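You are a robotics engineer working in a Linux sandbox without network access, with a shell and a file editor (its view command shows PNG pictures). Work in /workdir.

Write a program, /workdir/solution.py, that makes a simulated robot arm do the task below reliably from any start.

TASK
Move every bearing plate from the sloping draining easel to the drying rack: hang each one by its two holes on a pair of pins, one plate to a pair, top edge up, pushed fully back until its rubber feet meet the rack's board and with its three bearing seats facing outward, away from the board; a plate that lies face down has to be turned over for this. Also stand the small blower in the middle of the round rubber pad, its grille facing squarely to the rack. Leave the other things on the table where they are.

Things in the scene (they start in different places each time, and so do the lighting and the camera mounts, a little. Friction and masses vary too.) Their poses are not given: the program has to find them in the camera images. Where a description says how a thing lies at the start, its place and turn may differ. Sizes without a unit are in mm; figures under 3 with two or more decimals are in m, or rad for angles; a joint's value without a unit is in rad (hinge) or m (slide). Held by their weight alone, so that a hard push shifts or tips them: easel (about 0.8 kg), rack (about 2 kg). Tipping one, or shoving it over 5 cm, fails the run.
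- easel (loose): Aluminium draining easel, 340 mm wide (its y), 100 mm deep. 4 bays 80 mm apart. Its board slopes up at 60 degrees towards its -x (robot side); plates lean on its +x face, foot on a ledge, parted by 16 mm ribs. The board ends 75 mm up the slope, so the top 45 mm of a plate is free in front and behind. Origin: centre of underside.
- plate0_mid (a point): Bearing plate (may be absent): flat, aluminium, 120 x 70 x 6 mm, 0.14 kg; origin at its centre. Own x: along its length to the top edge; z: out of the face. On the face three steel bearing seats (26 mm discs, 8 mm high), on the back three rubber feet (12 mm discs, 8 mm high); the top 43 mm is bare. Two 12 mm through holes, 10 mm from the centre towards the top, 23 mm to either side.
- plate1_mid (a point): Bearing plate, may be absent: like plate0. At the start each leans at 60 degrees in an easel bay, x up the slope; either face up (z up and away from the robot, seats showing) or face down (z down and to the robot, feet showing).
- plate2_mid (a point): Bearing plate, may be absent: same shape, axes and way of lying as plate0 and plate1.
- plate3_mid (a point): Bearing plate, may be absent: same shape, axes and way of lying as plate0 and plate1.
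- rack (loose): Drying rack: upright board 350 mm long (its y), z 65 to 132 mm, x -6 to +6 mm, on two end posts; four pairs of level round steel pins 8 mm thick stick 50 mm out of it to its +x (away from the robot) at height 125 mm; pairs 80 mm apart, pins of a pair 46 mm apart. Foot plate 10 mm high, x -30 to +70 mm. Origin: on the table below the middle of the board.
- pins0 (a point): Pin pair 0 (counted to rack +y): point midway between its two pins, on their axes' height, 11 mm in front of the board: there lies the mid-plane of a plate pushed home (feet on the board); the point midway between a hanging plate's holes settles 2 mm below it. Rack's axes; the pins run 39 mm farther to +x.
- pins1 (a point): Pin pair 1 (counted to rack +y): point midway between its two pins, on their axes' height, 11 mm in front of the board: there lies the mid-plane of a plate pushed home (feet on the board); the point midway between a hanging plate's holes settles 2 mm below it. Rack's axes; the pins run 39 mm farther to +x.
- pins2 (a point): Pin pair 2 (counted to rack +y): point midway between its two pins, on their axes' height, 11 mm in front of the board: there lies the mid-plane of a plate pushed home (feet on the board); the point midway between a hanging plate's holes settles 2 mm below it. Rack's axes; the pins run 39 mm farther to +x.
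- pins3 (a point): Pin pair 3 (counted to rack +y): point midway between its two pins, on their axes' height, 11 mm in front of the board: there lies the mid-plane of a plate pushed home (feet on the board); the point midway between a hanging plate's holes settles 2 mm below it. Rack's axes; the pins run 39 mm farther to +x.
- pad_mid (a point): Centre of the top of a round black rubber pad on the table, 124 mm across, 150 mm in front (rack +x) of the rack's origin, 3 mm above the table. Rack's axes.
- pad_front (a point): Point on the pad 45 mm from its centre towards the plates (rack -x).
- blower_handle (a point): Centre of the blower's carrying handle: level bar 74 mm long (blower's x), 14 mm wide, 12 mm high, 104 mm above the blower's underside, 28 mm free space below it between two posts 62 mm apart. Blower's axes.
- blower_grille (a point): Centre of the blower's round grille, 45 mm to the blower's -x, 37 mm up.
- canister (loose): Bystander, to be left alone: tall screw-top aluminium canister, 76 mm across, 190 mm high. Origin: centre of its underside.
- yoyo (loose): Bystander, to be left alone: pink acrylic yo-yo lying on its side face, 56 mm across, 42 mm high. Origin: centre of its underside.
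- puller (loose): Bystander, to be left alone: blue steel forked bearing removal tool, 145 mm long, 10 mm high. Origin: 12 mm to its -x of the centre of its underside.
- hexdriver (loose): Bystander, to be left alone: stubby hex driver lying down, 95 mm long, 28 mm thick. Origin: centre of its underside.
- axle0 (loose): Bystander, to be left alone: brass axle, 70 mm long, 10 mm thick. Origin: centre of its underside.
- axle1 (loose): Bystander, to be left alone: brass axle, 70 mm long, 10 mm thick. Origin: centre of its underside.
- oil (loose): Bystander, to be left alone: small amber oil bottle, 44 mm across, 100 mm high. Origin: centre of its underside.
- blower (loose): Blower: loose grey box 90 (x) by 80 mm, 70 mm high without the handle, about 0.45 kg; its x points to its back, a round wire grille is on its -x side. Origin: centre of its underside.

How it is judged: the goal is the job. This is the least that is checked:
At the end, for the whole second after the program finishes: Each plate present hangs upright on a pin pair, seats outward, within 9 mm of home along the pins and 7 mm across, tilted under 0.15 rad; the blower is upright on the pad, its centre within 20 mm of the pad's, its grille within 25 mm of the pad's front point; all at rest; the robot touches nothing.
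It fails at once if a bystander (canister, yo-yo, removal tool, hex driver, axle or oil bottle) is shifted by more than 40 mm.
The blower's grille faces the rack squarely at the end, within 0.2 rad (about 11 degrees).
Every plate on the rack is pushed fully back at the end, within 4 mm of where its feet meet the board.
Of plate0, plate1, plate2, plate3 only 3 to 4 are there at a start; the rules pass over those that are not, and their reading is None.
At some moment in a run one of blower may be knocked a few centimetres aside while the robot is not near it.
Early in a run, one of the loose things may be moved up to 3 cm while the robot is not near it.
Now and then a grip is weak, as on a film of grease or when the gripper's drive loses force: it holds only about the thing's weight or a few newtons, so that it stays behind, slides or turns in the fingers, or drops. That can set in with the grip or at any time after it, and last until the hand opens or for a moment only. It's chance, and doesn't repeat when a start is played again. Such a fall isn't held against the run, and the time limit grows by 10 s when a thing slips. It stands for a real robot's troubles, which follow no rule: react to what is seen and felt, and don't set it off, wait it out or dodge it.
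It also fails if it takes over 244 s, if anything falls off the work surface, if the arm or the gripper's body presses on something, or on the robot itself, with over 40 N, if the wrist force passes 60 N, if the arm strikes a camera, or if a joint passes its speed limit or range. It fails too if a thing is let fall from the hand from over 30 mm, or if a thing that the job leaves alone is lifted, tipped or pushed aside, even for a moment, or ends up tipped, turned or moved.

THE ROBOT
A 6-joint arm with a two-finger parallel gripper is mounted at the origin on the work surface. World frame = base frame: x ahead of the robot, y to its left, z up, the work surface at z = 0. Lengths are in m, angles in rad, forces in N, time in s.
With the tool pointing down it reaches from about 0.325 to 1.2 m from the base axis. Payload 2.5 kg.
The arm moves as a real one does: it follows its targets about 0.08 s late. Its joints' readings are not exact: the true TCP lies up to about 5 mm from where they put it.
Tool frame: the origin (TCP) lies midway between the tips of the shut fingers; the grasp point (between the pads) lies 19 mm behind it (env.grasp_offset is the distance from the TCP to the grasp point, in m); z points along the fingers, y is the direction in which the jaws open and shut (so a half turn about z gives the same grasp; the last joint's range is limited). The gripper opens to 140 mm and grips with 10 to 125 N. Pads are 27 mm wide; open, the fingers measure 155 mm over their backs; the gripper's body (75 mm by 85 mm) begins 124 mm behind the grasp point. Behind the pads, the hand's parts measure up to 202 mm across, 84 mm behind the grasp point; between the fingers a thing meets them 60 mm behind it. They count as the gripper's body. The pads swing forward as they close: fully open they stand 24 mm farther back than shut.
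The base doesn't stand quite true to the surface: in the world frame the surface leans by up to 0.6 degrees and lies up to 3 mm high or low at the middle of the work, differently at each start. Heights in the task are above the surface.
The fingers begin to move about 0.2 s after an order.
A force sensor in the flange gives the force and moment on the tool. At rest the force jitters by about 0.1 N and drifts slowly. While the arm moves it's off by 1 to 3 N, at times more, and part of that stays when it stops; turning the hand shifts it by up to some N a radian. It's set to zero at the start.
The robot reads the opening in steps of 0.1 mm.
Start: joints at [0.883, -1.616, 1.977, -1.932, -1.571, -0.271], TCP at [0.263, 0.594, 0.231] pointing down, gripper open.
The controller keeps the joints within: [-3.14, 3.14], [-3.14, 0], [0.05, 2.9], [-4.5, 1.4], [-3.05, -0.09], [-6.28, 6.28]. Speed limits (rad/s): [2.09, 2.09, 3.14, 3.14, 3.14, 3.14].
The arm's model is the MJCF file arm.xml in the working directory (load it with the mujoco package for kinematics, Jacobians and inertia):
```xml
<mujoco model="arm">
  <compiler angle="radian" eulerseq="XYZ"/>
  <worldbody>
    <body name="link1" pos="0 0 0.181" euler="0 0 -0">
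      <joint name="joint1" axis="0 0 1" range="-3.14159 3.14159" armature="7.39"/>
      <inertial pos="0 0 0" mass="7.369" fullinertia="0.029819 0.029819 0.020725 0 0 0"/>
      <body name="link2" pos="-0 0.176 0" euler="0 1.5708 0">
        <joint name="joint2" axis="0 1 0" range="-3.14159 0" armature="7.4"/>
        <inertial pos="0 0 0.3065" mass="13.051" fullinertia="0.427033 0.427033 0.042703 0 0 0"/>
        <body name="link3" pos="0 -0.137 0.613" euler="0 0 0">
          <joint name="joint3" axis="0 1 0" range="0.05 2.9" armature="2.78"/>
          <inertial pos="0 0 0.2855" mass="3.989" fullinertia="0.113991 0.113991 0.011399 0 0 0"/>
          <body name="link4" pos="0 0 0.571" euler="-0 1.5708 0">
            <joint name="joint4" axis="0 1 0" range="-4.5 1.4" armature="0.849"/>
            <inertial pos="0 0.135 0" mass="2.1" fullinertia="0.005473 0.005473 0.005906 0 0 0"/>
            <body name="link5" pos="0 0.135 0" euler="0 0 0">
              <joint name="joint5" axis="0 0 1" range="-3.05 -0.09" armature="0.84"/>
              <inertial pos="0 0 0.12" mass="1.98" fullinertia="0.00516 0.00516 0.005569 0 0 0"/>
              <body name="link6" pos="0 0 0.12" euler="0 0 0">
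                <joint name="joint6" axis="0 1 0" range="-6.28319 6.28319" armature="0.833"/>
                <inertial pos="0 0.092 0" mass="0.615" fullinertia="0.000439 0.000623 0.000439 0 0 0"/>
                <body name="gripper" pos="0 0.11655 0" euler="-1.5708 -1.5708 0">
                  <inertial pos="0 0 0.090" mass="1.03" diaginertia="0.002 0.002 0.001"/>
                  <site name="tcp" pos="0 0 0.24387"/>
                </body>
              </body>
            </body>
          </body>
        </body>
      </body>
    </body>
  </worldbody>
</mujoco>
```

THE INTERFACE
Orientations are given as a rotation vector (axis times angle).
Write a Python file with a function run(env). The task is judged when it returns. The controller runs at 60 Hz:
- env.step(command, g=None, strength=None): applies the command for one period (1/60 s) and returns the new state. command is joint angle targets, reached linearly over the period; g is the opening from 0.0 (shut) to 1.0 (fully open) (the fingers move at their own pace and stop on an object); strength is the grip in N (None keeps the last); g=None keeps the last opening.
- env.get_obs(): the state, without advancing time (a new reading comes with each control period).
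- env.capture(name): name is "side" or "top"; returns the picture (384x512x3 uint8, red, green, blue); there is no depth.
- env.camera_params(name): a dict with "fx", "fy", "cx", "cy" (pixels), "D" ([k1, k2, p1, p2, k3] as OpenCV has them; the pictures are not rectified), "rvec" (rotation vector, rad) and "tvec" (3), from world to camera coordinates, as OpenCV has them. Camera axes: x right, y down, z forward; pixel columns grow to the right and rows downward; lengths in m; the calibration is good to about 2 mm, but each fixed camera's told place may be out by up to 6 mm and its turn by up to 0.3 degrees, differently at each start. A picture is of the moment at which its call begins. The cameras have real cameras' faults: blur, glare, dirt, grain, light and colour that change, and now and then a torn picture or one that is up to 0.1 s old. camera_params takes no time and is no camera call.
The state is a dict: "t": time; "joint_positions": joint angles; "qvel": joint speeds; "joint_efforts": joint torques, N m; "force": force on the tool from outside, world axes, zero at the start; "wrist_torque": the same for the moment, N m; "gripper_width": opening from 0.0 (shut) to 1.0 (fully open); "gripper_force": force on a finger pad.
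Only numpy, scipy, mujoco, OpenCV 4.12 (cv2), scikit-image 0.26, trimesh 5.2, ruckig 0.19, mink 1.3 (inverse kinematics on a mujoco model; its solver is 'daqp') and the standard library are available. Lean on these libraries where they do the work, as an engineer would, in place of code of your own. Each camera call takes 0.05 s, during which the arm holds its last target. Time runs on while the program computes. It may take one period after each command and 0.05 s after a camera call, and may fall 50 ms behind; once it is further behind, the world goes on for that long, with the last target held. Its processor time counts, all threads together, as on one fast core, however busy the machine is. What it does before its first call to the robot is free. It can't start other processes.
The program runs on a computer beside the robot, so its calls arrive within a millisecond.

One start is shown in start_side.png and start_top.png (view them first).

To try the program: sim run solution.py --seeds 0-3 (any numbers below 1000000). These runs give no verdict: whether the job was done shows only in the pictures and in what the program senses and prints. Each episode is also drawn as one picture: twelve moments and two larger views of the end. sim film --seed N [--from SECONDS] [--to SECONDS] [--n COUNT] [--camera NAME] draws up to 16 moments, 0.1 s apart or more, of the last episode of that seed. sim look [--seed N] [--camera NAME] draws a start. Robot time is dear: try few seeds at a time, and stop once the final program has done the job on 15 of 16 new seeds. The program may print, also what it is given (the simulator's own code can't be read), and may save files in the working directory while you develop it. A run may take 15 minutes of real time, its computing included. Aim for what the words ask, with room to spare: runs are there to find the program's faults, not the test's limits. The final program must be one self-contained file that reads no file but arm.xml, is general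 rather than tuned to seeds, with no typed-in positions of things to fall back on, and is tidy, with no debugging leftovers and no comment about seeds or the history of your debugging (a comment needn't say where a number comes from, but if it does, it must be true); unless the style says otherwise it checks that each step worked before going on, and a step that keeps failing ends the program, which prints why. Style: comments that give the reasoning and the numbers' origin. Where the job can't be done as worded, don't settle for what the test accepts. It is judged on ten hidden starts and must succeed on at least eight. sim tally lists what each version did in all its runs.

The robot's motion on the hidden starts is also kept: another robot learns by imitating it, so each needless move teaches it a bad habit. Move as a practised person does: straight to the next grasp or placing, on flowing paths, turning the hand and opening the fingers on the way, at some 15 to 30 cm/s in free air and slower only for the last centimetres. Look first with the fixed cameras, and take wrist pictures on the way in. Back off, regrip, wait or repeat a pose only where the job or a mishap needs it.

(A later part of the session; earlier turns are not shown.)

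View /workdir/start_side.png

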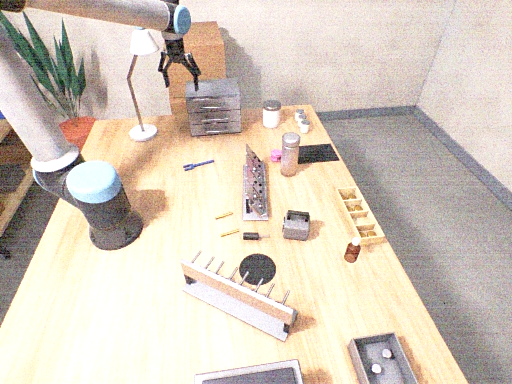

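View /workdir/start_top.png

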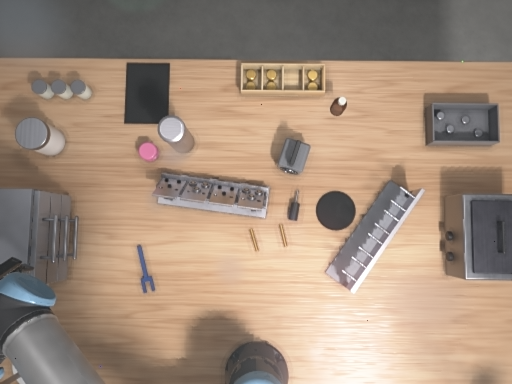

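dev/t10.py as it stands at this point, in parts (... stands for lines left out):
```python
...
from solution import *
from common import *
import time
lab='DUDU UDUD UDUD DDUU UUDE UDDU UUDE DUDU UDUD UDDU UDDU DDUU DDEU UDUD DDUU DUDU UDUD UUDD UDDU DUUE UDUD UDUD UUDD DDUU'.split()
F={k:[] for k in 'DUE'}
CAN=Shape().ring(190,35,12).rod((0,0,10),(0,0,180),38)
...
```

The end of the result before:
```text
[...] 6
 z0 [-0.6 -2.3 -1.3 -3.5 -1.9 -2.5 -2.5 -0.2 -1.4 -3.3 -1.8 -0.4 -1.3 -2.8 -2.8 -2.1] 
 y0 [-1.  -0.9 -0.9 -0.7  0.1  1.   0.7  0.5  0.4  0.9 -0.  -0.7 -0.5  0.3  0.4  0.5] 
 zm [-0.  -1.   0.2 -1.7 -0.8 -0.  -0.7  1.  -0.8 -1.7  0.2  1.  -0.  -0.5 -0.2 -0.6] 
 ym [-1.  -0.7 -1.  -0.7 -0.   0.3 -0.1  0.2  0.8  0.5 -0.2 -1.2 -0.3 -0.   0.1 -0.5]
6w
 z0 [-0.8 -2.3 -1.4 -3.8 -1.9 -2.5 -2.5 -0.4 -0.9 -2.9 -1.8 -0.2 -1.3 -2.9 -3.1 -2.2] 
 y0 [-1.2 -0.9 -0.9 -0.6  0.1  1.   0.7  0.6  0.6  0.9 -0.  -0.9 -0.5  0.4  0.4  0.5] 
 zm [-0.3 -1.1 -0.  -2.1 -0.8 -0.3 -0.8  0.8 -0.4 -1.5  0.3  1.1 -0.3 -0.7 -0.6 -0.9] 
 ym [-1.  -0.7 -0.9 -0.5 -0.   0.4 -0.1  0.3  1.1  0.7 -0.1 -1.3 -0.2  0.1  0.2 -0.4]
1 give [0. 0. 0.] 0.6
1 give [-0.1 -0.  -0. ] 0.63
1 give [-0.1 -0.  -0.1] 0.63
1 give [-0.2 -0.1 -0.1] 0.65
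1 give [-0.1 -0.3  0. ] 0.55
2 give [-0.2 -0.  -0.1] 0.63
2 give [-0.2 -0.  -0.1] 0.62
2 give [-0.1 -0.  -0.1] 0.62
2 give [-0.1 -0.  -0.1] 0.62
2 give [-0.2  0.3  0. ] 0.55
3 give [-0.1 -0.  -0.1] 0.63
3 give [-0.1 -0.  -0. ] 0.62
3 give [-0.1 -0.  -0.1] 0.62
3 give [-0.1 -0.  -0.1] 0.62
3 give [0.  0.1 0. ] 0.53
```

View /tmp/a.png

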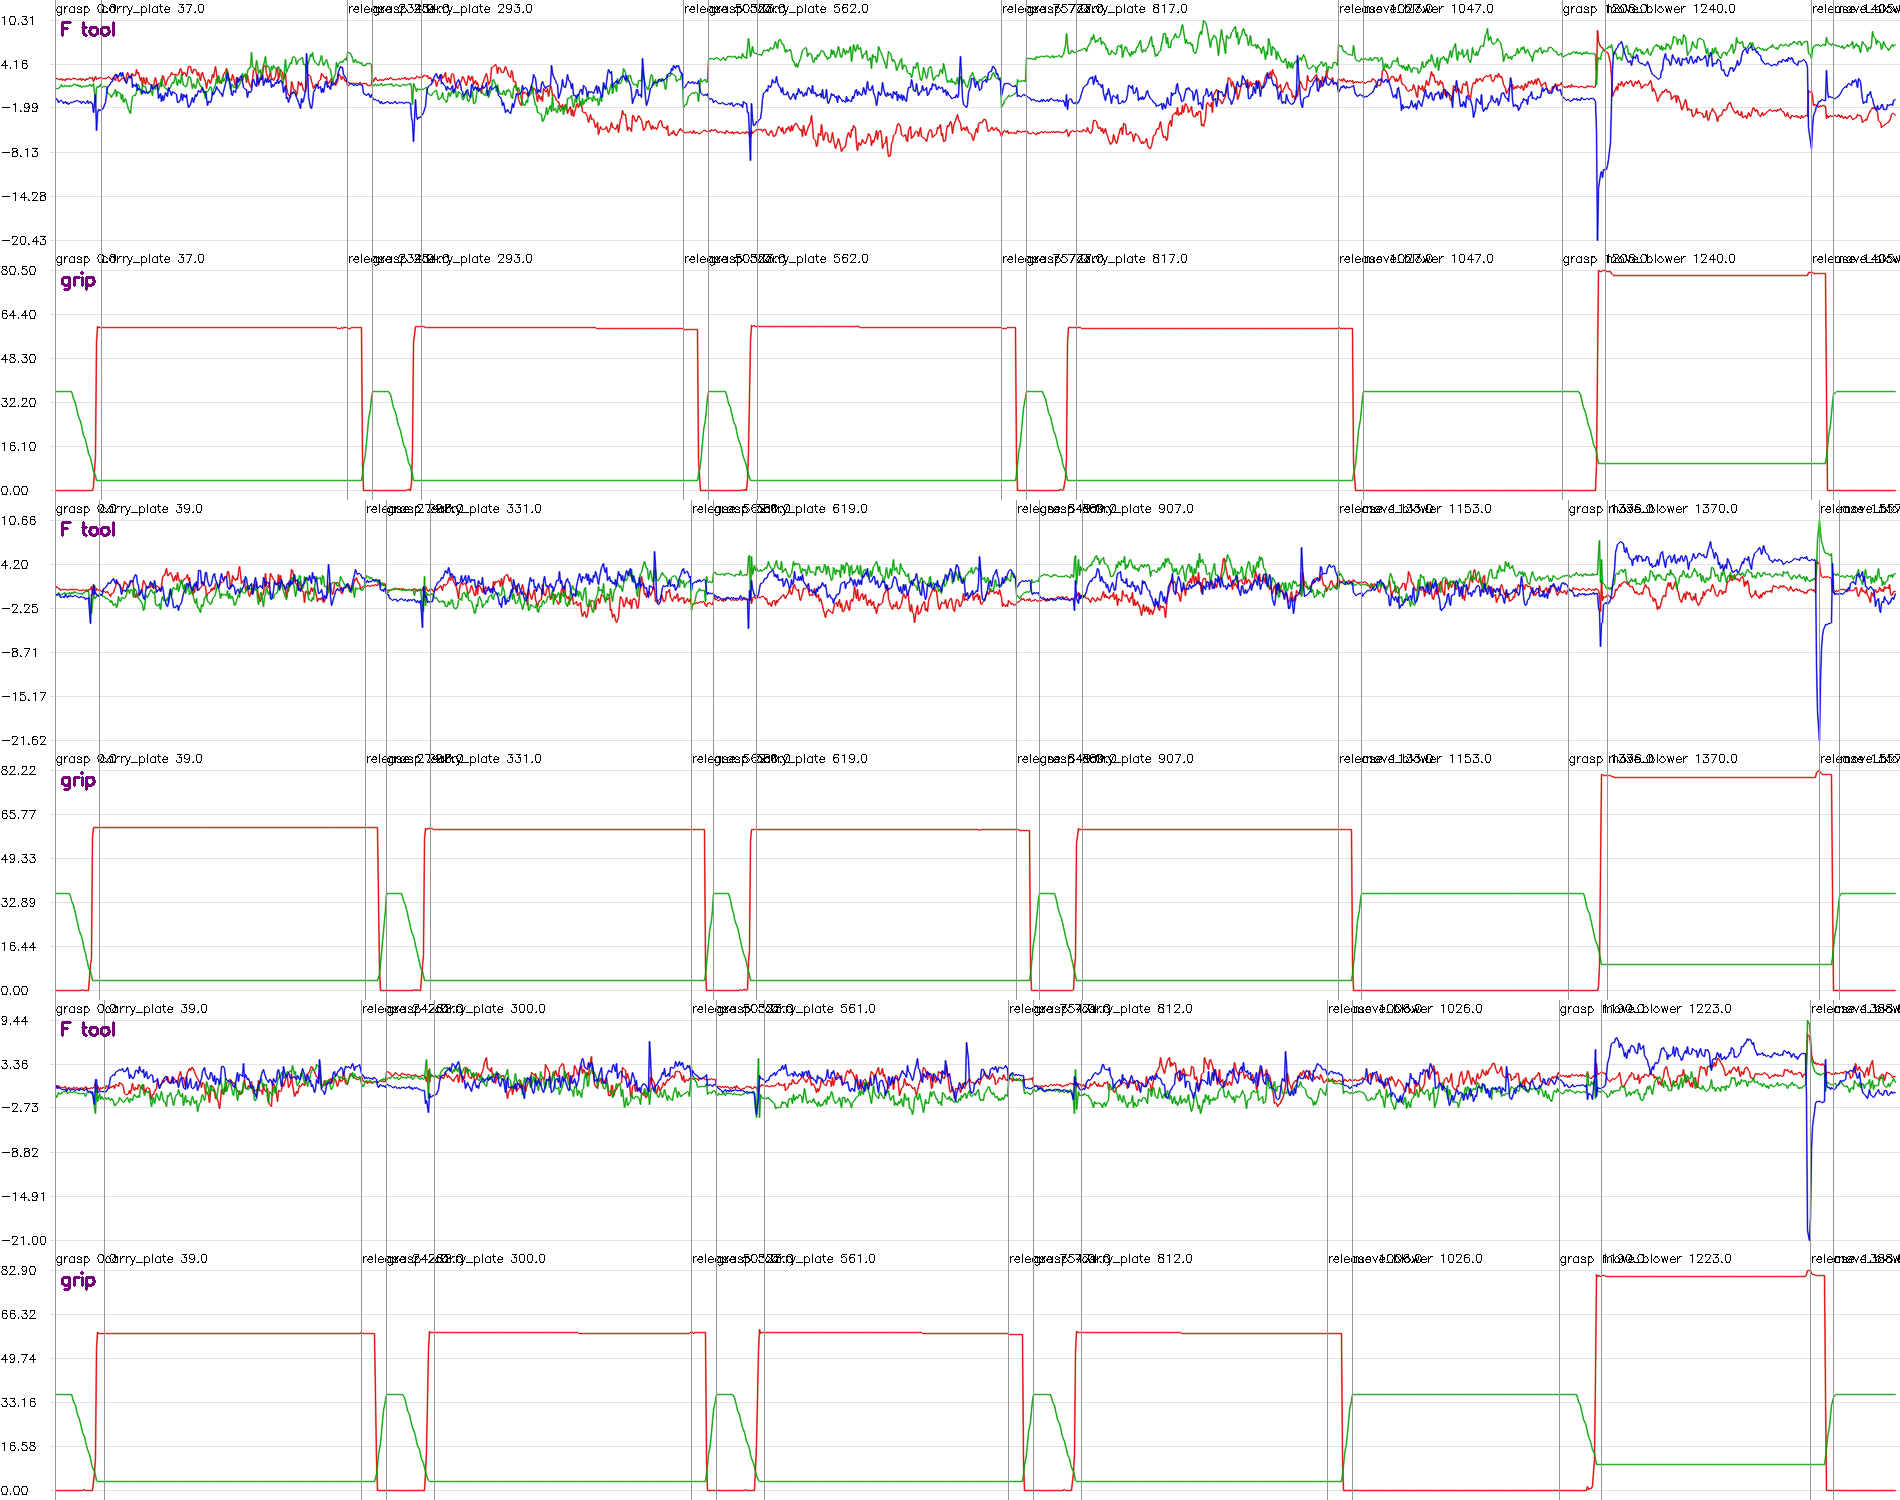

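```bash
cd /workdir; cat > /tmp/edit.py <<'E'
s=open('/workdir/solution.py').read()
def rep(a,b):
    global s
    assert s.count(a)==1,(a,s.count(a)); s=s.replace(a,b)
def between(a,b,new):
    global s
    i=s.index(a); j=s.index(b,i) if b else len(s); s=s[:i]+new+s[j:]
rep("[(0, 0, -7), (-40, 19, -7), (-40, -19, -7)]","[(-1.5, 0, -7), (-40, 19, -7), (-40, -19, -7)]")
rep("x 29.5, z 25 (measured)","x 29.5, z 30 (measured)"); rep("25 + 60 * s","30 + 60 * s")
between("# The blower's corners are rounded","def rack_shape",'''

def blower_shape():
    # Its edges are rounded: the level ones show about 1 mm inside the box, the upright ones not reliably.
    shape = Shape().box((-44, -39, 1), (44, 39, 69), axes=(0, 1)).box((-37, -7, 98), (37, 7, 110))
    return shape.rod((-31, 0, 72), (-31, 0, 96), 7).rod((31, 0, 72), (31, 0, 96), 7)


def fallen_shape(face_down):
    """A plate that lies flat, on its seats or feet; the origin is on the table below its centre."""
    shape = Shape().box((-60, -35, 8), (60, 35, 14))
    for x, y, _ in FEET / MM:  # The seats lie opposite the feet.
        shape.ring((x, y, 21), 6 if face_down else 12, 6)
    return shape


''')
rep("PAD = Shape().ring(3, 62, 24)","PAD = Shape().ring((0, 0, 3), 62, 24)")
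rep("def ring(self, z, radius, count)","def ring(self, centre, radius, count)")
rep("p = np.c_[radius * np.cos(a), radius * np.sin(a), z + 0 * a] * MM","p = (centre + radius * np.c_[np.cos(a), np.sin(a), 0 * a]) * MM")
rep('''def grey_patches(view, size, height, count):
    """Poses of the `count` best matches for a grey rectangle within the arm's reach, yaw within 90 degrees."""''','''def patches(cam, image, size, height, count):
    """Poses of the `count` best matches for a bright rectangle within the arm's reach, yaw within 90 degrees."""''')
rep("grey = sample(view.greyness(), view.cam.project(ground))","plan = sample(image, cam.project(ground))")
rep("cv2.filter2D(grey,","cv2.filter2D(plan,")
rep("def __init__(self, shape, views, guesses, turn):","def __init__(self, shape, views, guesses, turn):")
rep('''        score, poses = search(self.shape, [(views[name], T) for name, T in self.seen.items()], reach, turn)
''','''        placed = [(views[name], T) for name, T in self.seen.items()]
        shifted = search(self.shape, placed, reach, 0)[1]
        score, poses = search(self.shape, [(views[name], T) for name, T in zip(self.seen, shifted)], 9 * MM, turn)
        if score < 0.9 * self.score:  # Turned too far for the shift to be found alone.
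            score, poses = search(self.shape, placed, reach, turn)
''')
between("    def grasp(self","    def release",'''    def grasp(self, thickness, strength):
        """Close on a thing and tell whether it is held."""
        gap = self.width()
        for _ in range(60):
            gap = max(gap - 0.12 * DT, 0)  # Half the fingers' own pace, so that the first pad doesn't knock it.
            self.step(gap=gap if gap > thickness else 0.0, strength=strength)
            if self.width() < thickness + 3 * MM and self.obs["gripper_force"] > 0.5 * strength:
                break
        self.hold(3 * DT)
        # Under load the opening was seen to read 2 to 4 mm less than the thing's thickness.
        if max(1.5 * MM, thickness - 8 * MM) < self.width() < thickness + 4 * MM:
            self.held_width = self.width()
        return self.held_width is not None

''')
between("    def sighted(self",None,'''    def sighted(self, sight, offset):
        """Take in an offset that is only right across the line of `sight`."""
        across = unit(np.cross(sight, UP))
        upward = np.cross(across, sight)
        self.observe(np.append(across, 0), across @ offset, 0.5)
        self.observe(np.append(upward, 1), upward @ offset, 0.5)

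    def expects(self, sight, offset):
        """Whether the height seen is within 3.5 standard deviations of what is known."""
        upward = np.cross(unit(np.cross(sight, UP)), sight)
        row = np.append(upward, 1)
        return abs(upward @ offset - row @ self.state) < 3.5 * np.sqrt(row @ self.cov @ row + 0.5 ** 2)


PINCH = frame((36, 0, 0), (0, -1, 0), (-1, 0, 0))  # Fingertips 24 mm down a plate's bare 43 mm.
HANDLE = frame((0, 0, 89), (1, 0, 0), (0, 0, -1))  # Fingertips 9 mm below the handle, 19 mm above the box.
GAP = 36 * MM  # Clears a plate or the handle by over 10 mm a side and keeps the knuckles narrow.
GRIP_FORCE = 60
SIGHT_X, SIGHT_Z = 97, 156  # Holes here: the side camera sees all three feet clear of the pins' tips.
TRIES = 4


def clearance(T, long_thing):
    """Distance from T's origin to the footprint of the easel or the rack."""
    return np.linalg.norm((np.abs(apply(inv(long_thing), T[:3, 3])[:2]) - (0.06, 0.175)).clip(0))


class Job:
    def __init__(self, env):
        self.env, self.arm = env, Arm(env)
        self.cams = {name: Camera(env.camera_params(name)) for name in ("top", "side")}
        self.free_pairs = list(ROW)  # In this order no hung plate stands between the side camera and the next.
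        self.aim = Aim()
        self.grip = None  # The held plate's pose in the tool's axes.
        self.pins_seen = None  # The rack's exact pose in the side camera's picture.
        self.plates = {}  # {bay: lies face down}
        self.first_views = self.rack = self.pad = self.easel = self.blower = None

    # ------------------------------------------------------------ looking

    def look(self, names=("top", "side"), frames=3):
        shots = {name: [self.env.capture(name) for _ in range(frames)] for name in names}
        balls = self.arm.balls()
        return {name: View(self.cams[name], shots[name], balls) for name in names}

    def survey(self):
        self.first_views = views = self.look()
        # Easel and rack are the long grey patches; the rack is the one with pins and a pad in front.
        long_ones = patches(self.cams["top"], views["top"].greyness(), (0.1, 0.35), 0.02, 3)
        racks = [Thing(rack_shape(ROW), views, [T @ half @ flat(-0.015, 0, 0)], 0.06)
                 for T in long_ones for half in (np.eye(4), HALF_TURN)]
        pairs = [(rack, Thing(PAD, views, [rack.seen["top"] @ flat(0.15, 0, 0)], 0)) for rack in racks]
        self.rack, self.pad = max(pairs, key=lambda pair: pair[0].score + pair[1].score)
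        self.easel = Thing(easel_shape(ROW), views, [T for T in long_ones if distance(T, self.rack.T) > 0.1], 0.06)
        for name, thing in (("rack", self.rack), ("easel", self.easel)):
            if thing.score < FOUND:
                raise Failure(f"the {name} is not to be seen")
        self.find_blower(views)
        self.plates = read_easel(views["top"], self.easel.seen["top"])
        if len(self.plates) < 3:  # There are at least three, so let the fingers find out.
            self.plates = {bay: self.plates.get(bay, False) for bay in ROW}

    def find_blower(self, views):
        spots = [T for T in patches(self.cams["top"], views["top"].greyness(), (0.09, 0.08), 0.06, 12)
                 if min(clearance(T, self.rack.T), clearance(T, self.easel.T)) > 0.02]
        self.blower = Thing(blower_shape(), views, [T @ flat(0, 0, a) for T in spots for a in (0, np.pi / 2)], 0.3)
        if self.blower.score < FOUND:
            raise Failure("no upright blower is to be seen")
        # Start with the end that the top camera sees as the front, and let the picture correct that.
        if apply(inv(self.blower.T), self.cams["top"].eye)[0] > 0:
            self.blower.turn_round()
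        if grille_is_behind(views, self.blower):
            self.blower.turn_round()

    def above(self, height):
        """A leg that lifts the hand straight up to `height` before it travels, if it is lower."""
        rise = height - self.arm.target[2, 3]
        return [(pose(UP * rise) @ self.arm.target, FAST, 0.04)] if rise > 5 * MM else []

    def go(self, *legs, gap=None):
        if not self.arm.move(*legs, gap=gap):
            raise Failure("the hand's way is blocked")

    def stand_clear(self):
        """After a mishap: look again from where the arm began, where it hides nothing."""
        start = self.arm.easier_grasp(pose(0.05 * UP) @ self.arm.start, 0)
        self.go(*self.above(0.28), (start, FAST, 0), gap=GAP)
        self.arm.hold(0.15)
        return self.look()

    def approach(self, thing, camera, legs, gap=None, reach=36 * MM):
        """Follow `legs()`, checking on the way in that the thing still lies where it was seen."""
        moved = False

        def alarm():
            nonlocal moved
            moved = thing.seems_moved(self.look([camera], 1), 36 * MM)
            return moved

        if self.arm.move(*legs(), gap=gap, alarm=alarm):
            return
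        if not moved:
            raise Failure("the hand's way is blocked")
        print("something has moved; looking again")
        thing.follow(self.look(), reach, 0.3)
        if thing is self.rack:
            self.pins_seen = None
        self.go(*legs()[-2:], gap=gap)

    # ------------------------------------------------------------ from the easel to the rack

    def pick_plate(self, bay, face_down):
        def plate():
            return self.easel.T @ leaning(bay) @ (TURN_OVER if face_down else np.eye(4))

        def legs():
            grasp = plate() @ inv(self.grip)
            rise = self.above(0.24) if distance(grasp, self.arm.target) > 0.15 else []
            return rise + [(grasp @ pose((0, 0, -0.1)), FAST, 0.04), (grasp, NEAR, 0)]

        # Turning a plate over costs nothing: it is a half turn more about the upright on the way.
        turn = turn_between(plate(), self.rack.T @ hanging(0, 0, 0))[2]
        self.grip = inv(self.arm.easier_grasp(plate() @ PINCH, turn)) @ plate()
        self.easel.shape = easel_shape(self.plates)
        self.approach(self.easel, "top", legs, GAP)
        return self.arm.grasp(6 * MM, GRIP_FORCE)

    def tool_for(self, x, y, z):
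        """The tool pose that brings the held plate's holes to x, y, z (mm, rack's axes)."""
        return self.rack.T @ hanging(*(np.array([x, y, z]) - self.aim.offset)) @ inv(self.grip)

    def holes(self, tool):
        """Where the joint readings put the held plate's holes (mm, rack's axes)."""
        return apply(inv(self.rack.T) @ tool @ self.grip, (HOLES * MM, 0, 0)) / MM

    def carry_plate(self, pair):
        # Up and off the board, until the lower edge is above the other plates and the 190 mm canister.
        lift = pose(0.16 * UP) @ self.arm.target @ pose((0, 0, -0.04))
        self.rack.shape = rack_shape(self.free_pairs)
        self.approach(self.rack, "side", lambda: [
            (lift, 0.24, 0.06), (self.tool_for(SIGHT_X + 10, pair, 250), FAST, 0.05),
            (self.tool_for(SIGHT_X, pair, SIGHT_Z), 0.18, 0)])

    def sight_plate(self):
        """Measure the held plate against the pins with the one camera, so that its errors cancel.

        Tells whether the plate's feet face the rack and were found.
        """
        self.arm.hold(0.15)  # The arm's lag, and pictures may be 0.1 s old.
        view = self.look(["side"])["side"]
        # Hung plates blur the board's edge, so the fit made while the rack is bare is kept.
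        if self.pins_seen is None or len(self.free_pairs) == len(ROW):
            self.pins_seen = refine(self.rack.shape, view, self.rack.seen["side"], (0.02, 0.02, 0.005, 0.004, 0.004, 0.1))
        tool = self.arm.tcp()
        expected = self.pins_seen @ pose(self.aim.offset * MM) @ inv(self.rack.T) @ tool @ self.grip
        found, spots, match = match_feet(view, expected, plane_grid((-20, 20), (-18, 18), 2))
        if match < 0.88:  # It may have slid or turned in the fingers.
            wide = match_feet(view, expected, plane_grid((-40, 24), (-44, 44), 2), np.arange(-0.8, 0.81, 0.1))
            found, spots, match = max((found, spots, match), wide, key=lambda result: result[2])
        if match < FEET_SEEN:
            return False

        def misfit(x):
            return (view.cam.project(apply(expected @ flat(*x), FEET)) - spots).ravel()

        step = inv(expected) @ found
        fit = least_squares(misfit, (*step[:2, 3], yaw_of(step))).x
        if abs(fit[2]) < 0.04:  # Within the noise of the feet; the easel's ledge squares a plate better than that.
            fit = (*least_squares(lambda x: misfit((*x, 0)), fit[:2]).x, 0)
        seen = apply(inv(self.pins_seen) @ expected @ flat(*fit), (HOLES * MM, 0, 0)) / MM
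        sight = unit(seen - apply(inv(self.pins_seen), view.cam.eye) / MM)
        if fit[2] or not self.aim.expects(sight, seen - self.holes(tool)):
            print("the plate has shifted in the fingers")
            self.grip = self.grip @ flat(*fit)
            self.aim.doubt(0, 5, 5)
        self.aim.sighted(sight, seen - self.holes(tool))
        return True

    def show_feet(self, pair):
        """Sight the plate; failing that from higher up (dirt on the lens), then with its other side."""
        for turn_over, z in ((False, SIGHT_Z), (False, 230), (True, 230), (False, SIGHT_Z)):
            if turn_over:
                print("no feet face the rack; turning the plate over")
                quarter = self.arm.target @ flat(0, 0, -np.sign(self.arm.commanded.q[5]) * np.pi / 2)
                self.grip = self.grip @ TURN_OVER
                self.aim.doubt(0.5, 10, 0)
                self.go((quarter, NEAR, 0.05), (self.tool_for(SIGHT_X, pair, z), NEAR, 0))
            goal = self.tool_for(SIGHT_X, pair, z)
            if distance(goal, self.arm.target) > 2 * MM:
                self.go((goal, NEAR, 0))
            if self.sight_plate():
                if z == SIGHT_Z:
                    return
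                self.go((self.tool_for(SIGHT_X, pair, SIGHT_Z), NEAR, 0))
                self.sight_plate()
                return
        raise Failure("the held plate's feet are not to be seen")

    def push_on(self, pair, aside=0.0):
        """Try to thread the plate and push it until its feet meet the board. Tells whether it is home.

        The rack (20 N, foot reaching 30 mm behind the board) tips at about 6 N on the pins, so it creeps
        wherever the pins' tips or the board may be met.
        """
        inward = -self.rack.T[:3, 0]
        margin = 2.5 * self.aim.spread(0) + 2
        start = TIP_X + margin + 2.5  # 2.5 mm pass while the force's zero is taken.
        self.go((self.tool_for(start, pair + aside, PIN_Z), NEAR, 0))

        def speed(gone):
            return 0.045 if HOME_X + margin + 3 < start - gone / MM < TIP_X - margin else CREEP

        for _ in range(3):
            stop = self.arm.feel(inward, (start - HOME_X + margin + 8) * MM, speed=speed, give_way=True)
            if stop is None:
                raise Failure("the plate met neither pins nor board")
            x = self.holes(stop)[0]
            start = x + self.aim.offset[0]
            if start < HOME_X + margin:
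                self.aim.touched(0, HOME_X - x)
                return True
            if start > TIP_X - margin - 4:
                self.aim.touched(0, TIP_X - x)
                break
            self.go((pose(-inward * MM) @ self.arm.target, NEAR, 0))  # It rubs on the pins: ease off, go on.
        x = self.holes(self.arm.target)[0] + self.aim.offset[0]
        self.go((pose(inward * (x - TIP_X - 4.5) * MM) @ self.arm.target, 0.04, 0))
        return False

    def feel_height(self, pair):
        """Rest the plate's lower edge, 70 mm below its holes, on the pins to learn the height by touch."""
        rest = PIN_Z + 4 + 70
        self.go((self.tool_for(80, pair, PIN_Z + 10), NEAR, 0.008), (self.tool_for(80, pair, rest + 12), NEAR, 0.008),
                (self.tool_for(44, pair, rest + 9), NEAR, 0))
        stop = self.arm.feel(-UP, 0.025)
        if stop is not None:
            self.aim.touched(2, rest - self.holes(stop)[2])
        self.go((self.tool_for(44, pair, rest + 9), NEAR, 0.004), (self.tool_for(SIGHT_X, pair, rest + 6), NEAR, 0.015),
                (self.tool_for(SIGHT_X, pair, SIGHT_Z), NEAR, 0))

    def thread_plate(self, pair):
        for attempt in range(TRIES):
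            self.show_feet(pair)
            aimed = self.aim.offset
            if self.push_on(pair):
                return
            # Meeting the tips has fixed x, and with it the height along the camera's line of sight.
            if np.linalg.norm((self.aim.offset - aimed)[1:]) > 0.5 and self.push_on(pair):
                return
            # Steps of 2 mm, the holes' play, can't pass over them. Wider once the height has been felt.
            if any(self.push_on(pair, aside) for aside in (2, -2, 4, -4, 6, -6)[:2 + 2 * attempt]):
                return
            print("the holes miss the pins; feeling for their height")
            self.feel_height(pair)
            if attempt:
                self.pins_seen = None
        raise Failure("the plate does not go on to the pins")

    def hang_plate(self, pair):
        # Measured from plate to plate: the place in the bay varies by some mm, x and z by about 0.6 mm.
        self.aim.doubt(0.6, 5, 0.6)
        self.thread_plate(pair)
        # Let it down the last 2 mm. That it comes to rest proves it hangs, and gives the next plate's height.
        self.arm.step(pose(self.rack.T[:3, 0] * 0.5 * MM) @ self.arm.target)  # Unload the rubber feet.
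        stop = self.arm.feel(-UP, 7 * MM, 1.5, creep=0.007)
        if stop is not None:
            self.aim.touched(2, PIN_Z - 2 - self.holes(stop)[2])
        self.arm.release(GAP)
        self.free_pairs.remove(pair)

    def move_plates(self):
        fallen, misses = 0, dict.fromkeys(ROW, 0)
        while self.plates or fallen:
            if not self.plates:  # Last, because the fingers need the neighbouring bays empty.
                self.return_fallen()
                fallen -= 1
                continue
            bay, face_down = next(iter(self.plates.items()))
            pair = self.free_pairs[0]
            try:
                held = self.pick_plate(bay, face_down)
                grasp = self.arm.target
                if held:
                    self.carry_plate(pair)
                    self.hang_plate(pair)
                    del self.plates[bay]
                    continue
            except Slip:
                print("the plate slipped from the fingers")
            misses[bay] += 1
            if misses[bay] > TRIES:
                raise Failure("the plate can't be held")
            if distance(grasp, self.arm.target) < 0.1:  # Still at the easel, which the camera sees past the hand.
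                self.arm.release(GAP)
                self.go((grasp @ pose((0, 0, -0.1)), NEAR, 0))
                views = self.look()
            else:
                views = self.stand_clear()
            self.easel.follow(views, 36 * MM, 0.3)
            if bay in read_easel(views["top"], self.easel.seen["top"]) and (held or misses[bay] < 2):
                continue
            del self.plates[bay]
            fallen += held
        if len(self.free_pairs) > 1:
            raise Failure("fewer than three plates were found")

    # ------------------------------------------------------------ a plate that has fallen

    def find_fallen(self):
        """A flat-lying plate: it fits the model, and where the first picture showed none."""
        views, first = self.stand_clear(), self.first_views["top"]
        top = views["top"]
        change = np.clip(abs(top.greyness() - first.greyness()) + abs(blur(top.lum - first.lum, 1)), 0, 0.6)
        spots = [T for T in patches(top.cam, change, (0.12, 0.07), 0.014, 8) if clearance(T, self.easel.T) > 0]
        options = [(Thing(fallen_shape(face_down), views, [T @ half], 0.2), face_down)
                   for T in spots for half in (np.eye(4), HALF_TURN) for face_down in (False, True)]
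        plate, face_down = max(options, key=lambda option: option[0].score)
        if plate.score < FOUND:
            raise Failure("the fallen plate does not lie flat where it can be seen")
        return plate.T @ pose((0, 0, 11 * MM)), face_down

    def return_fallen(self):
        """Take a fallen plate by its long edges and lean it in the easel again, the side up that lay up."""
        bay, wide = ROW[2], 96 * MM
        for _ in range(TRIES):
            plate, face_down = self.find_fallen()
            # Leaning 30 degrees to the plate's top, the hand leans as much the other way at the easel.
            grasp = plate @ pose((38 * MM, 0, 0), (0, np.pi / 6, 0)) @ frame((0, 0, 0), (1, 0, 0), (0, 0, -1))
            goal = self.easel.T @ leaning(bay)
            turn = np.angle(np.exp(1j * (yaw_of(goal) - yaw_of(plate))))
            grasp = self.arm.easier_grasp(grasp, turn)
            goal = goal @ inv(plate) @ grasp
            self.go((pose(0.25 * UP) @ grasp, FAST, 0.05), (pose(0.022 * UP) @ grasp, 0.15, 0), gap=wide)
            # The table's height is only known to some mm: touch it, then allow for the pads' swing forward.
            if self.arm.feel(-UP, 0.045, 2.5) is None:
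                raise Failure("the table is not where it should be")
            self.go((pose(5 * MM * UP) @ self.arm.target, NEAR, 0))
            try:
                if not self.arm.grasp(70 * MM, GRIP_FORCE):
                    self.arm.release(wide)
                    self.go(*self.above(0.1))
                    continue
                up_slope, _, off_board = (self.easel.T @ leaning(bay))[:3, :3].T
                self.go((pose(0.25 * UP) @ self.arm.target, 0.2, 0.05), (pose(0.16 * UP + 0.03 * off_board) @ goal, FAST, 0.05),
                        (pose(0.03 * up_slope + 0.025 * off_board) @ goal, NEAR, 0))
                self.arm.feel(-off_board, 0.04)
                self.go((pose(2 * MM * off_board) @ self.arm.target, NEAR, 0))
                self.arm.feel(-up_slope, 0.05)
            except Slip:
                print("the plate slipped from the fingers")
                continue
            self.arm.release(wide)
            self.go((self.arm.target @ pose((0, 0, -0.06)), NEAR, 0.02), *self.above(0.24))
            self.plates[bay] = face_down
            return
        raise Failure("the fallen plate can't be picked up")

    # ------------------------------------------------------------ the blower

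    def carry_blower(self):
        """Take the blower by its handle and set it down on the pad. The jaws square it as they close."""
        grip = inv(self.arm.easier_grasp(self.blower.T @ HANDLE, turn_between(self.blower.T, self.rack.T)[2])) @ self.blower.T

        def legs():
            grasp = self.blower.T @ inv(grip)
            return self.above(0.23) + [(pose(0.11 * UP) @ grasp, FAST, 0.04), (grasp, NEAR, 0)]

        self.approach(self.blower, "side", legs, GAP, 0.09)
        if not self.arm.grasp(14 * MM, GRIP_FORCE):
            self.arm.release(GAP)
            raise Slip
        start, goal = self.arm.target, flat(*self.pad.T[:2, 3], yaw_of(self.rack.T)) @ inv(grip)
        # Low, so that it would land upright: over the hex driver, or over the easel if that is in the way.
        way = np.linspace(start, goal, 10)[2:]
        height = 0.12 if min(clearance(T, self.easel.T) for T in way) < 0.06 else 0.06
        self.go((pose(height * UP) @ start, 0.15, 0.02), (pose(height * UP) @ goal, 0.25, 0.02), (pose(0.03 * UP) @ goal, NEAR, 0.01))
        # A blower that has slid down in the fingers lands early; that stops this last leg, which is as good.
        if self.arm.move((pose(0.012 * UP) @ goal, 0.05, 0)) and self.arm.feel(-UP, 0.025, 2.5, creep=0.012) is None:
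            raise Failure("the blower does not meet the pad")
        self.arm.release(GAP)
        self.go((pose(0.12 * UP) @ self.arm.target, FAST, 0))

    def blower_in_place(self):
        """Check in the side camera's picture, where the rack and its plates hide the blower's lower front."""
        view = self.look(["side"])["side"]
        goal = flat(*self.pad.seen["side"][:2, 3], yaw_of(self.rack.seen["side"])) @ pose(3 * MM * UP)
        shape = blower_shape().box((-156, -175, 0), (-128, 175, 175), axes=())
        score, (T,) = search(shape, [(view, goal)], 30 * MM, 0.4)
        T = refine(shape, view, T)
        off, turn = distance(T, goal), turn_between(goal, T)[2]
        print(f"blower: {off / MM:.0f} mm from the pad's centre, turned {turn:.2f} rad, fit {score:.2f}")
        return score > FOUND and off < 14 * MM and abs(turn) < 0.14

    def move_blower(self):
        views = self.look(frames=1)
        if self.pad.seems_moved(views, 36 * MM):
            self.pad.follow(views, 36 * MM, 0)
        if self.blower.seems_moved(views, 0.09):
            print("the blower has moved")
            if self.blower.follow(views, 0.09, 0.5) < 0.8 * self.blower.score:
                self.find_blower(self.stand_clear())
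        for _ in range(TRIES):
            try:
                self.carry_blower()
                if self.blower_in_place():
                    return
            except Slip:
                print("the blower is not in the hand")
            self.find_blower(self.stand_clear())
            if distance(self.blower.T, self.pad.T) < 10 * MM and abs(turn_between(self.blower.T, self.rack.T)[2]) < 0.1:
                return
        raise Failure("the blower can't be set on the pad")


def run(env):
    job = Job(env)
    try:
        job.survey()
        job.move_plates()
        job.move_blower()
    except Failure as failure:
        print("stopped:", failure)
''')
between("    def surprise(self","    def observe","")
rep('''        self.observe(np.eye(4)[axis], offset, 0.15)''','''        self.observe(np.eye(4)[axis], offset, 0.2)''')
rep('''    def seems_moved(self''','''    def turn_round(self):
        self.seen = {name: T @ HALF_TURN for name, T in self.seen.items()}

    def seems_moved(self''')
rep('''SIZE = (512, 384)
''','''SIZE = (512, 384)
FOUND = 0.45  # Least mean edge credit of a thing that is there; true fits scored over 0.52, even in glare.
FEET_SEEN = 0.8  # Least correlation of feet; on start pictures feet gave over 0.89 and seats under 0.71.
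''')
rep("1))[2] > 0.8","1))[2] > FEET_SEEN")
rep('''    """{bay: lies face down} for the bays that hold a plate.

    The limits lie between values measured on start pictures: feet correlate over 0.89 and seats
    under 0.71; a plate's relief is over 0.059 and an empty bay's under 0.03.
    """''','''    """{bay: lies face down} for the bays that hold a plate."""''')
between("    def feel(self","    def grasp",'''    def feel(self, direction, far, limit=1.8, creep=CREEP, speed=None, give_way=False):
        """Creep along `direction` until resisted by `limit` N; gives the tool's pose then, or None.

        The sensor's error changes with every quick move, so its zero is taken during the first 0.15 s.
        `speed(gone)` may allow more than creeping after that. With `give_way` the hand yields to side forces.
        """
        gone, v, zero = 0.0, creep / 2, None
        for count in itertools.count():
            if count == 9:
                zero = self.force(5)
            load = self.force(2) - (self.force(9) if zero is None else zero)
            resistance = -load @ direction
            # The sensor is noisier at speed, and while the last move dies away.
            if resistance > limit + 40 * max(v - CREEP, 0) + (1.5 if zero is None else 0):
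                # The target leads the arm by 0.08 s: call it back, or the arm would press on.
                here = self.tcp()
                self.step(pose(direction * ((here - self.target)[:3, 3] @ direction)) @ self.target)
                return here
            if gone >= far:
                return None
            v += np.clip((speed(gone) if speed and zero is not None else creep) - v, -0.3 * DT, 0.3 * DT)
            shift = direction * v * DT
            if give_way and zero is not None:
                across = load + resistance * direction
                # Contacts were measured at about 10 N/mm; this gain is stable with the arm's lag.
                shift = shift + unit(across + 1e-9) * np.clip(np.linalg.norm(across) - 1.2, 0, 5) * 0.015 * MM
            gone += v * DT
            self.step(pose(shift) @ self.target)

''')
open('/workdir/solution.py','w').write(s)
E
python /tmp/edit.py
cat > dev/t14.py <<'E'
import sys; sys.path.insert(0,'/workdir')
from solution import *
import solution
from common import *
import time,os
os.chdir('/workdir')
lab='DUDU UDUD UDUD DDUU UUDE UDDU UUDE DUDU UDUD UDDU UDDU DDUU DDEU UDUD DDUU DUDU UDUD UUDD UDDU DUUE UDUD UDUD UUDD DDUU'.split()
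class Env:
    def __init__(s,d): s.d=d;s.k={'top':0,'side':0}
    def get_obs(s): return s.d['obs']
    def camera_params(s,n): return s.d['par'][n]
    def capture(s,n): s.k[n]+=1; return s.d[n][s.k[n]-1]
F={k:[] for k in 'DUE'}
for s in range(24):
    J=Job(Env(load(s)));t=time.process_time();J.survey();t=time.process_time()-t
    got=''.join('E' if b not in J.plates else 'UD'[int(J.plates[b])] for b in ROW)
    one={n:View(J.cams[n],[load(s)[n][3]],J.arm.balls()) for n in J.cams}
    print(s,got==lab[s],np.round([x.score for x in(J.rack,J.pad,J.easel,J.blower)],2),round(np.degrees(yaw_of(J.blower.T))),round(t,2),[bool(x.seems_moved({n:one[n] for n in ns},.036)) for x,ns in((J.rack,['side']),(J.easel,['top']),(J.blower,['side']),(J.pad,['top','side']))])
    for b,l in zip(ROW,lab[s]):
        P=J.easel.seen['top']@leaning(b);v=J.first_views['top']
        F[l].append((match_feet(v, P @ TURN_OVER, plane_grid((-4, 12), (-6, 6), 1))[2],relief(v, P @ pose((-16 * MM, 0, 5 * MM)), 28, 20)))
for k in F: print(k,np.sort(np.array(F[k]),0).T.round(3)[:,[0,1,2,3,-4,-3,-2,-1]])
E
cd dev; OMP_NUM_THREADS=1 python t14.py
```

```text
0 True [0.68 0.82 0.63 0.58] -19 0.79 [False, False, False, False]
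1 True [0.7  0.82 0.67 0.69] -19 0.77 [False, False, False, False]
2 True [0.65 0.84 0.69 0.64] 33 0.8 [False, False, False, False]
3 True [0.67 0.85 0.7  0.66] -14 0.77 [False, False, False, False]
4 True [0.69 0.82 0.65 0.65] 33 0.77 [False, False, False, False]
5 True [0.61 0.82 0.65 0.62] -26 0.87 [False, False, False, False]
6 True [0.7  0.84 0.66 0.69] 8 0.76 [False, False, False, False]
7 True [0.65 0.82 0.66 0.65] -33 0.75 [False, False, False, False]
8 True [0.69 0.83 0.65 0.67] -18 0.78 [False, False, False, False]
9 True [0.64 0.8  0.62 0.62] 17 0.83 [False, False, False, False]
10 True [0.62 0.8  0.69 0.64] -6 0.77 [False, False, False, False]
11 True [0.53 0.77 0.59 0.56] -31 0.8 [False, False, False, False]
12 True [0.66 0.81 0.64 0.63] 23 0.83 [False, False, False, False]
13 True [0.68 0.82 0.7  0.61] 24 0.89 [False, False, False, False]
14 True [0.68 0.82 0.68 0.63] 21 0.84 [False, False, False, False]
15 True [0.67 0.81 0.6  0.58] 11 0.84 [False, False, False, False]
16 True [0.68 0.82 0.65 0.65] 21 0.81 [False, False, False, False]
17 True [0.66 0.83 0.71 0.63] 31 0.81 [False, False, False, False]
18 True [0.65 0.81 0.62 0.62] 46 0.82 [False, False, False, False]
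19 True [0.7  0.81 0.63 0.63] -9 0.79 [False, False, False, False]
20 True [0.7  0.81 0.61 0.63] 4 0.92 [False, False, False, False]
21 True [0.67 0.82 0.64 0.63] 39 0.82 [False, False, False, False]
22 True [0.62 0.81 0.7  0.67] -43 0.85 [False, False, False, False]
23 True [0.67 0.81 0.68 0.62] 15 0.82 [False, False, False, False]
D [[0.893 0.919 0.919 0.929 0.96  0.962 0.963 0.966]
 [0.059 0.135 0.137 0.138 0.26  0.285 0.384 0.437]]
U [[-0.095  0.074  0.094  0.124  0.629  0.672  0.672  0.718]
 [ 0.069  0.083  0.095  0.095  0.205  0.218  0.231  0.237]]
E [[0.296 0.344 0.38  0.462 0.296 0.344 0.38  0.462]
 [0.012 0.016 0.02  0.028 0.012 0.016 0.02  0.028]]
```

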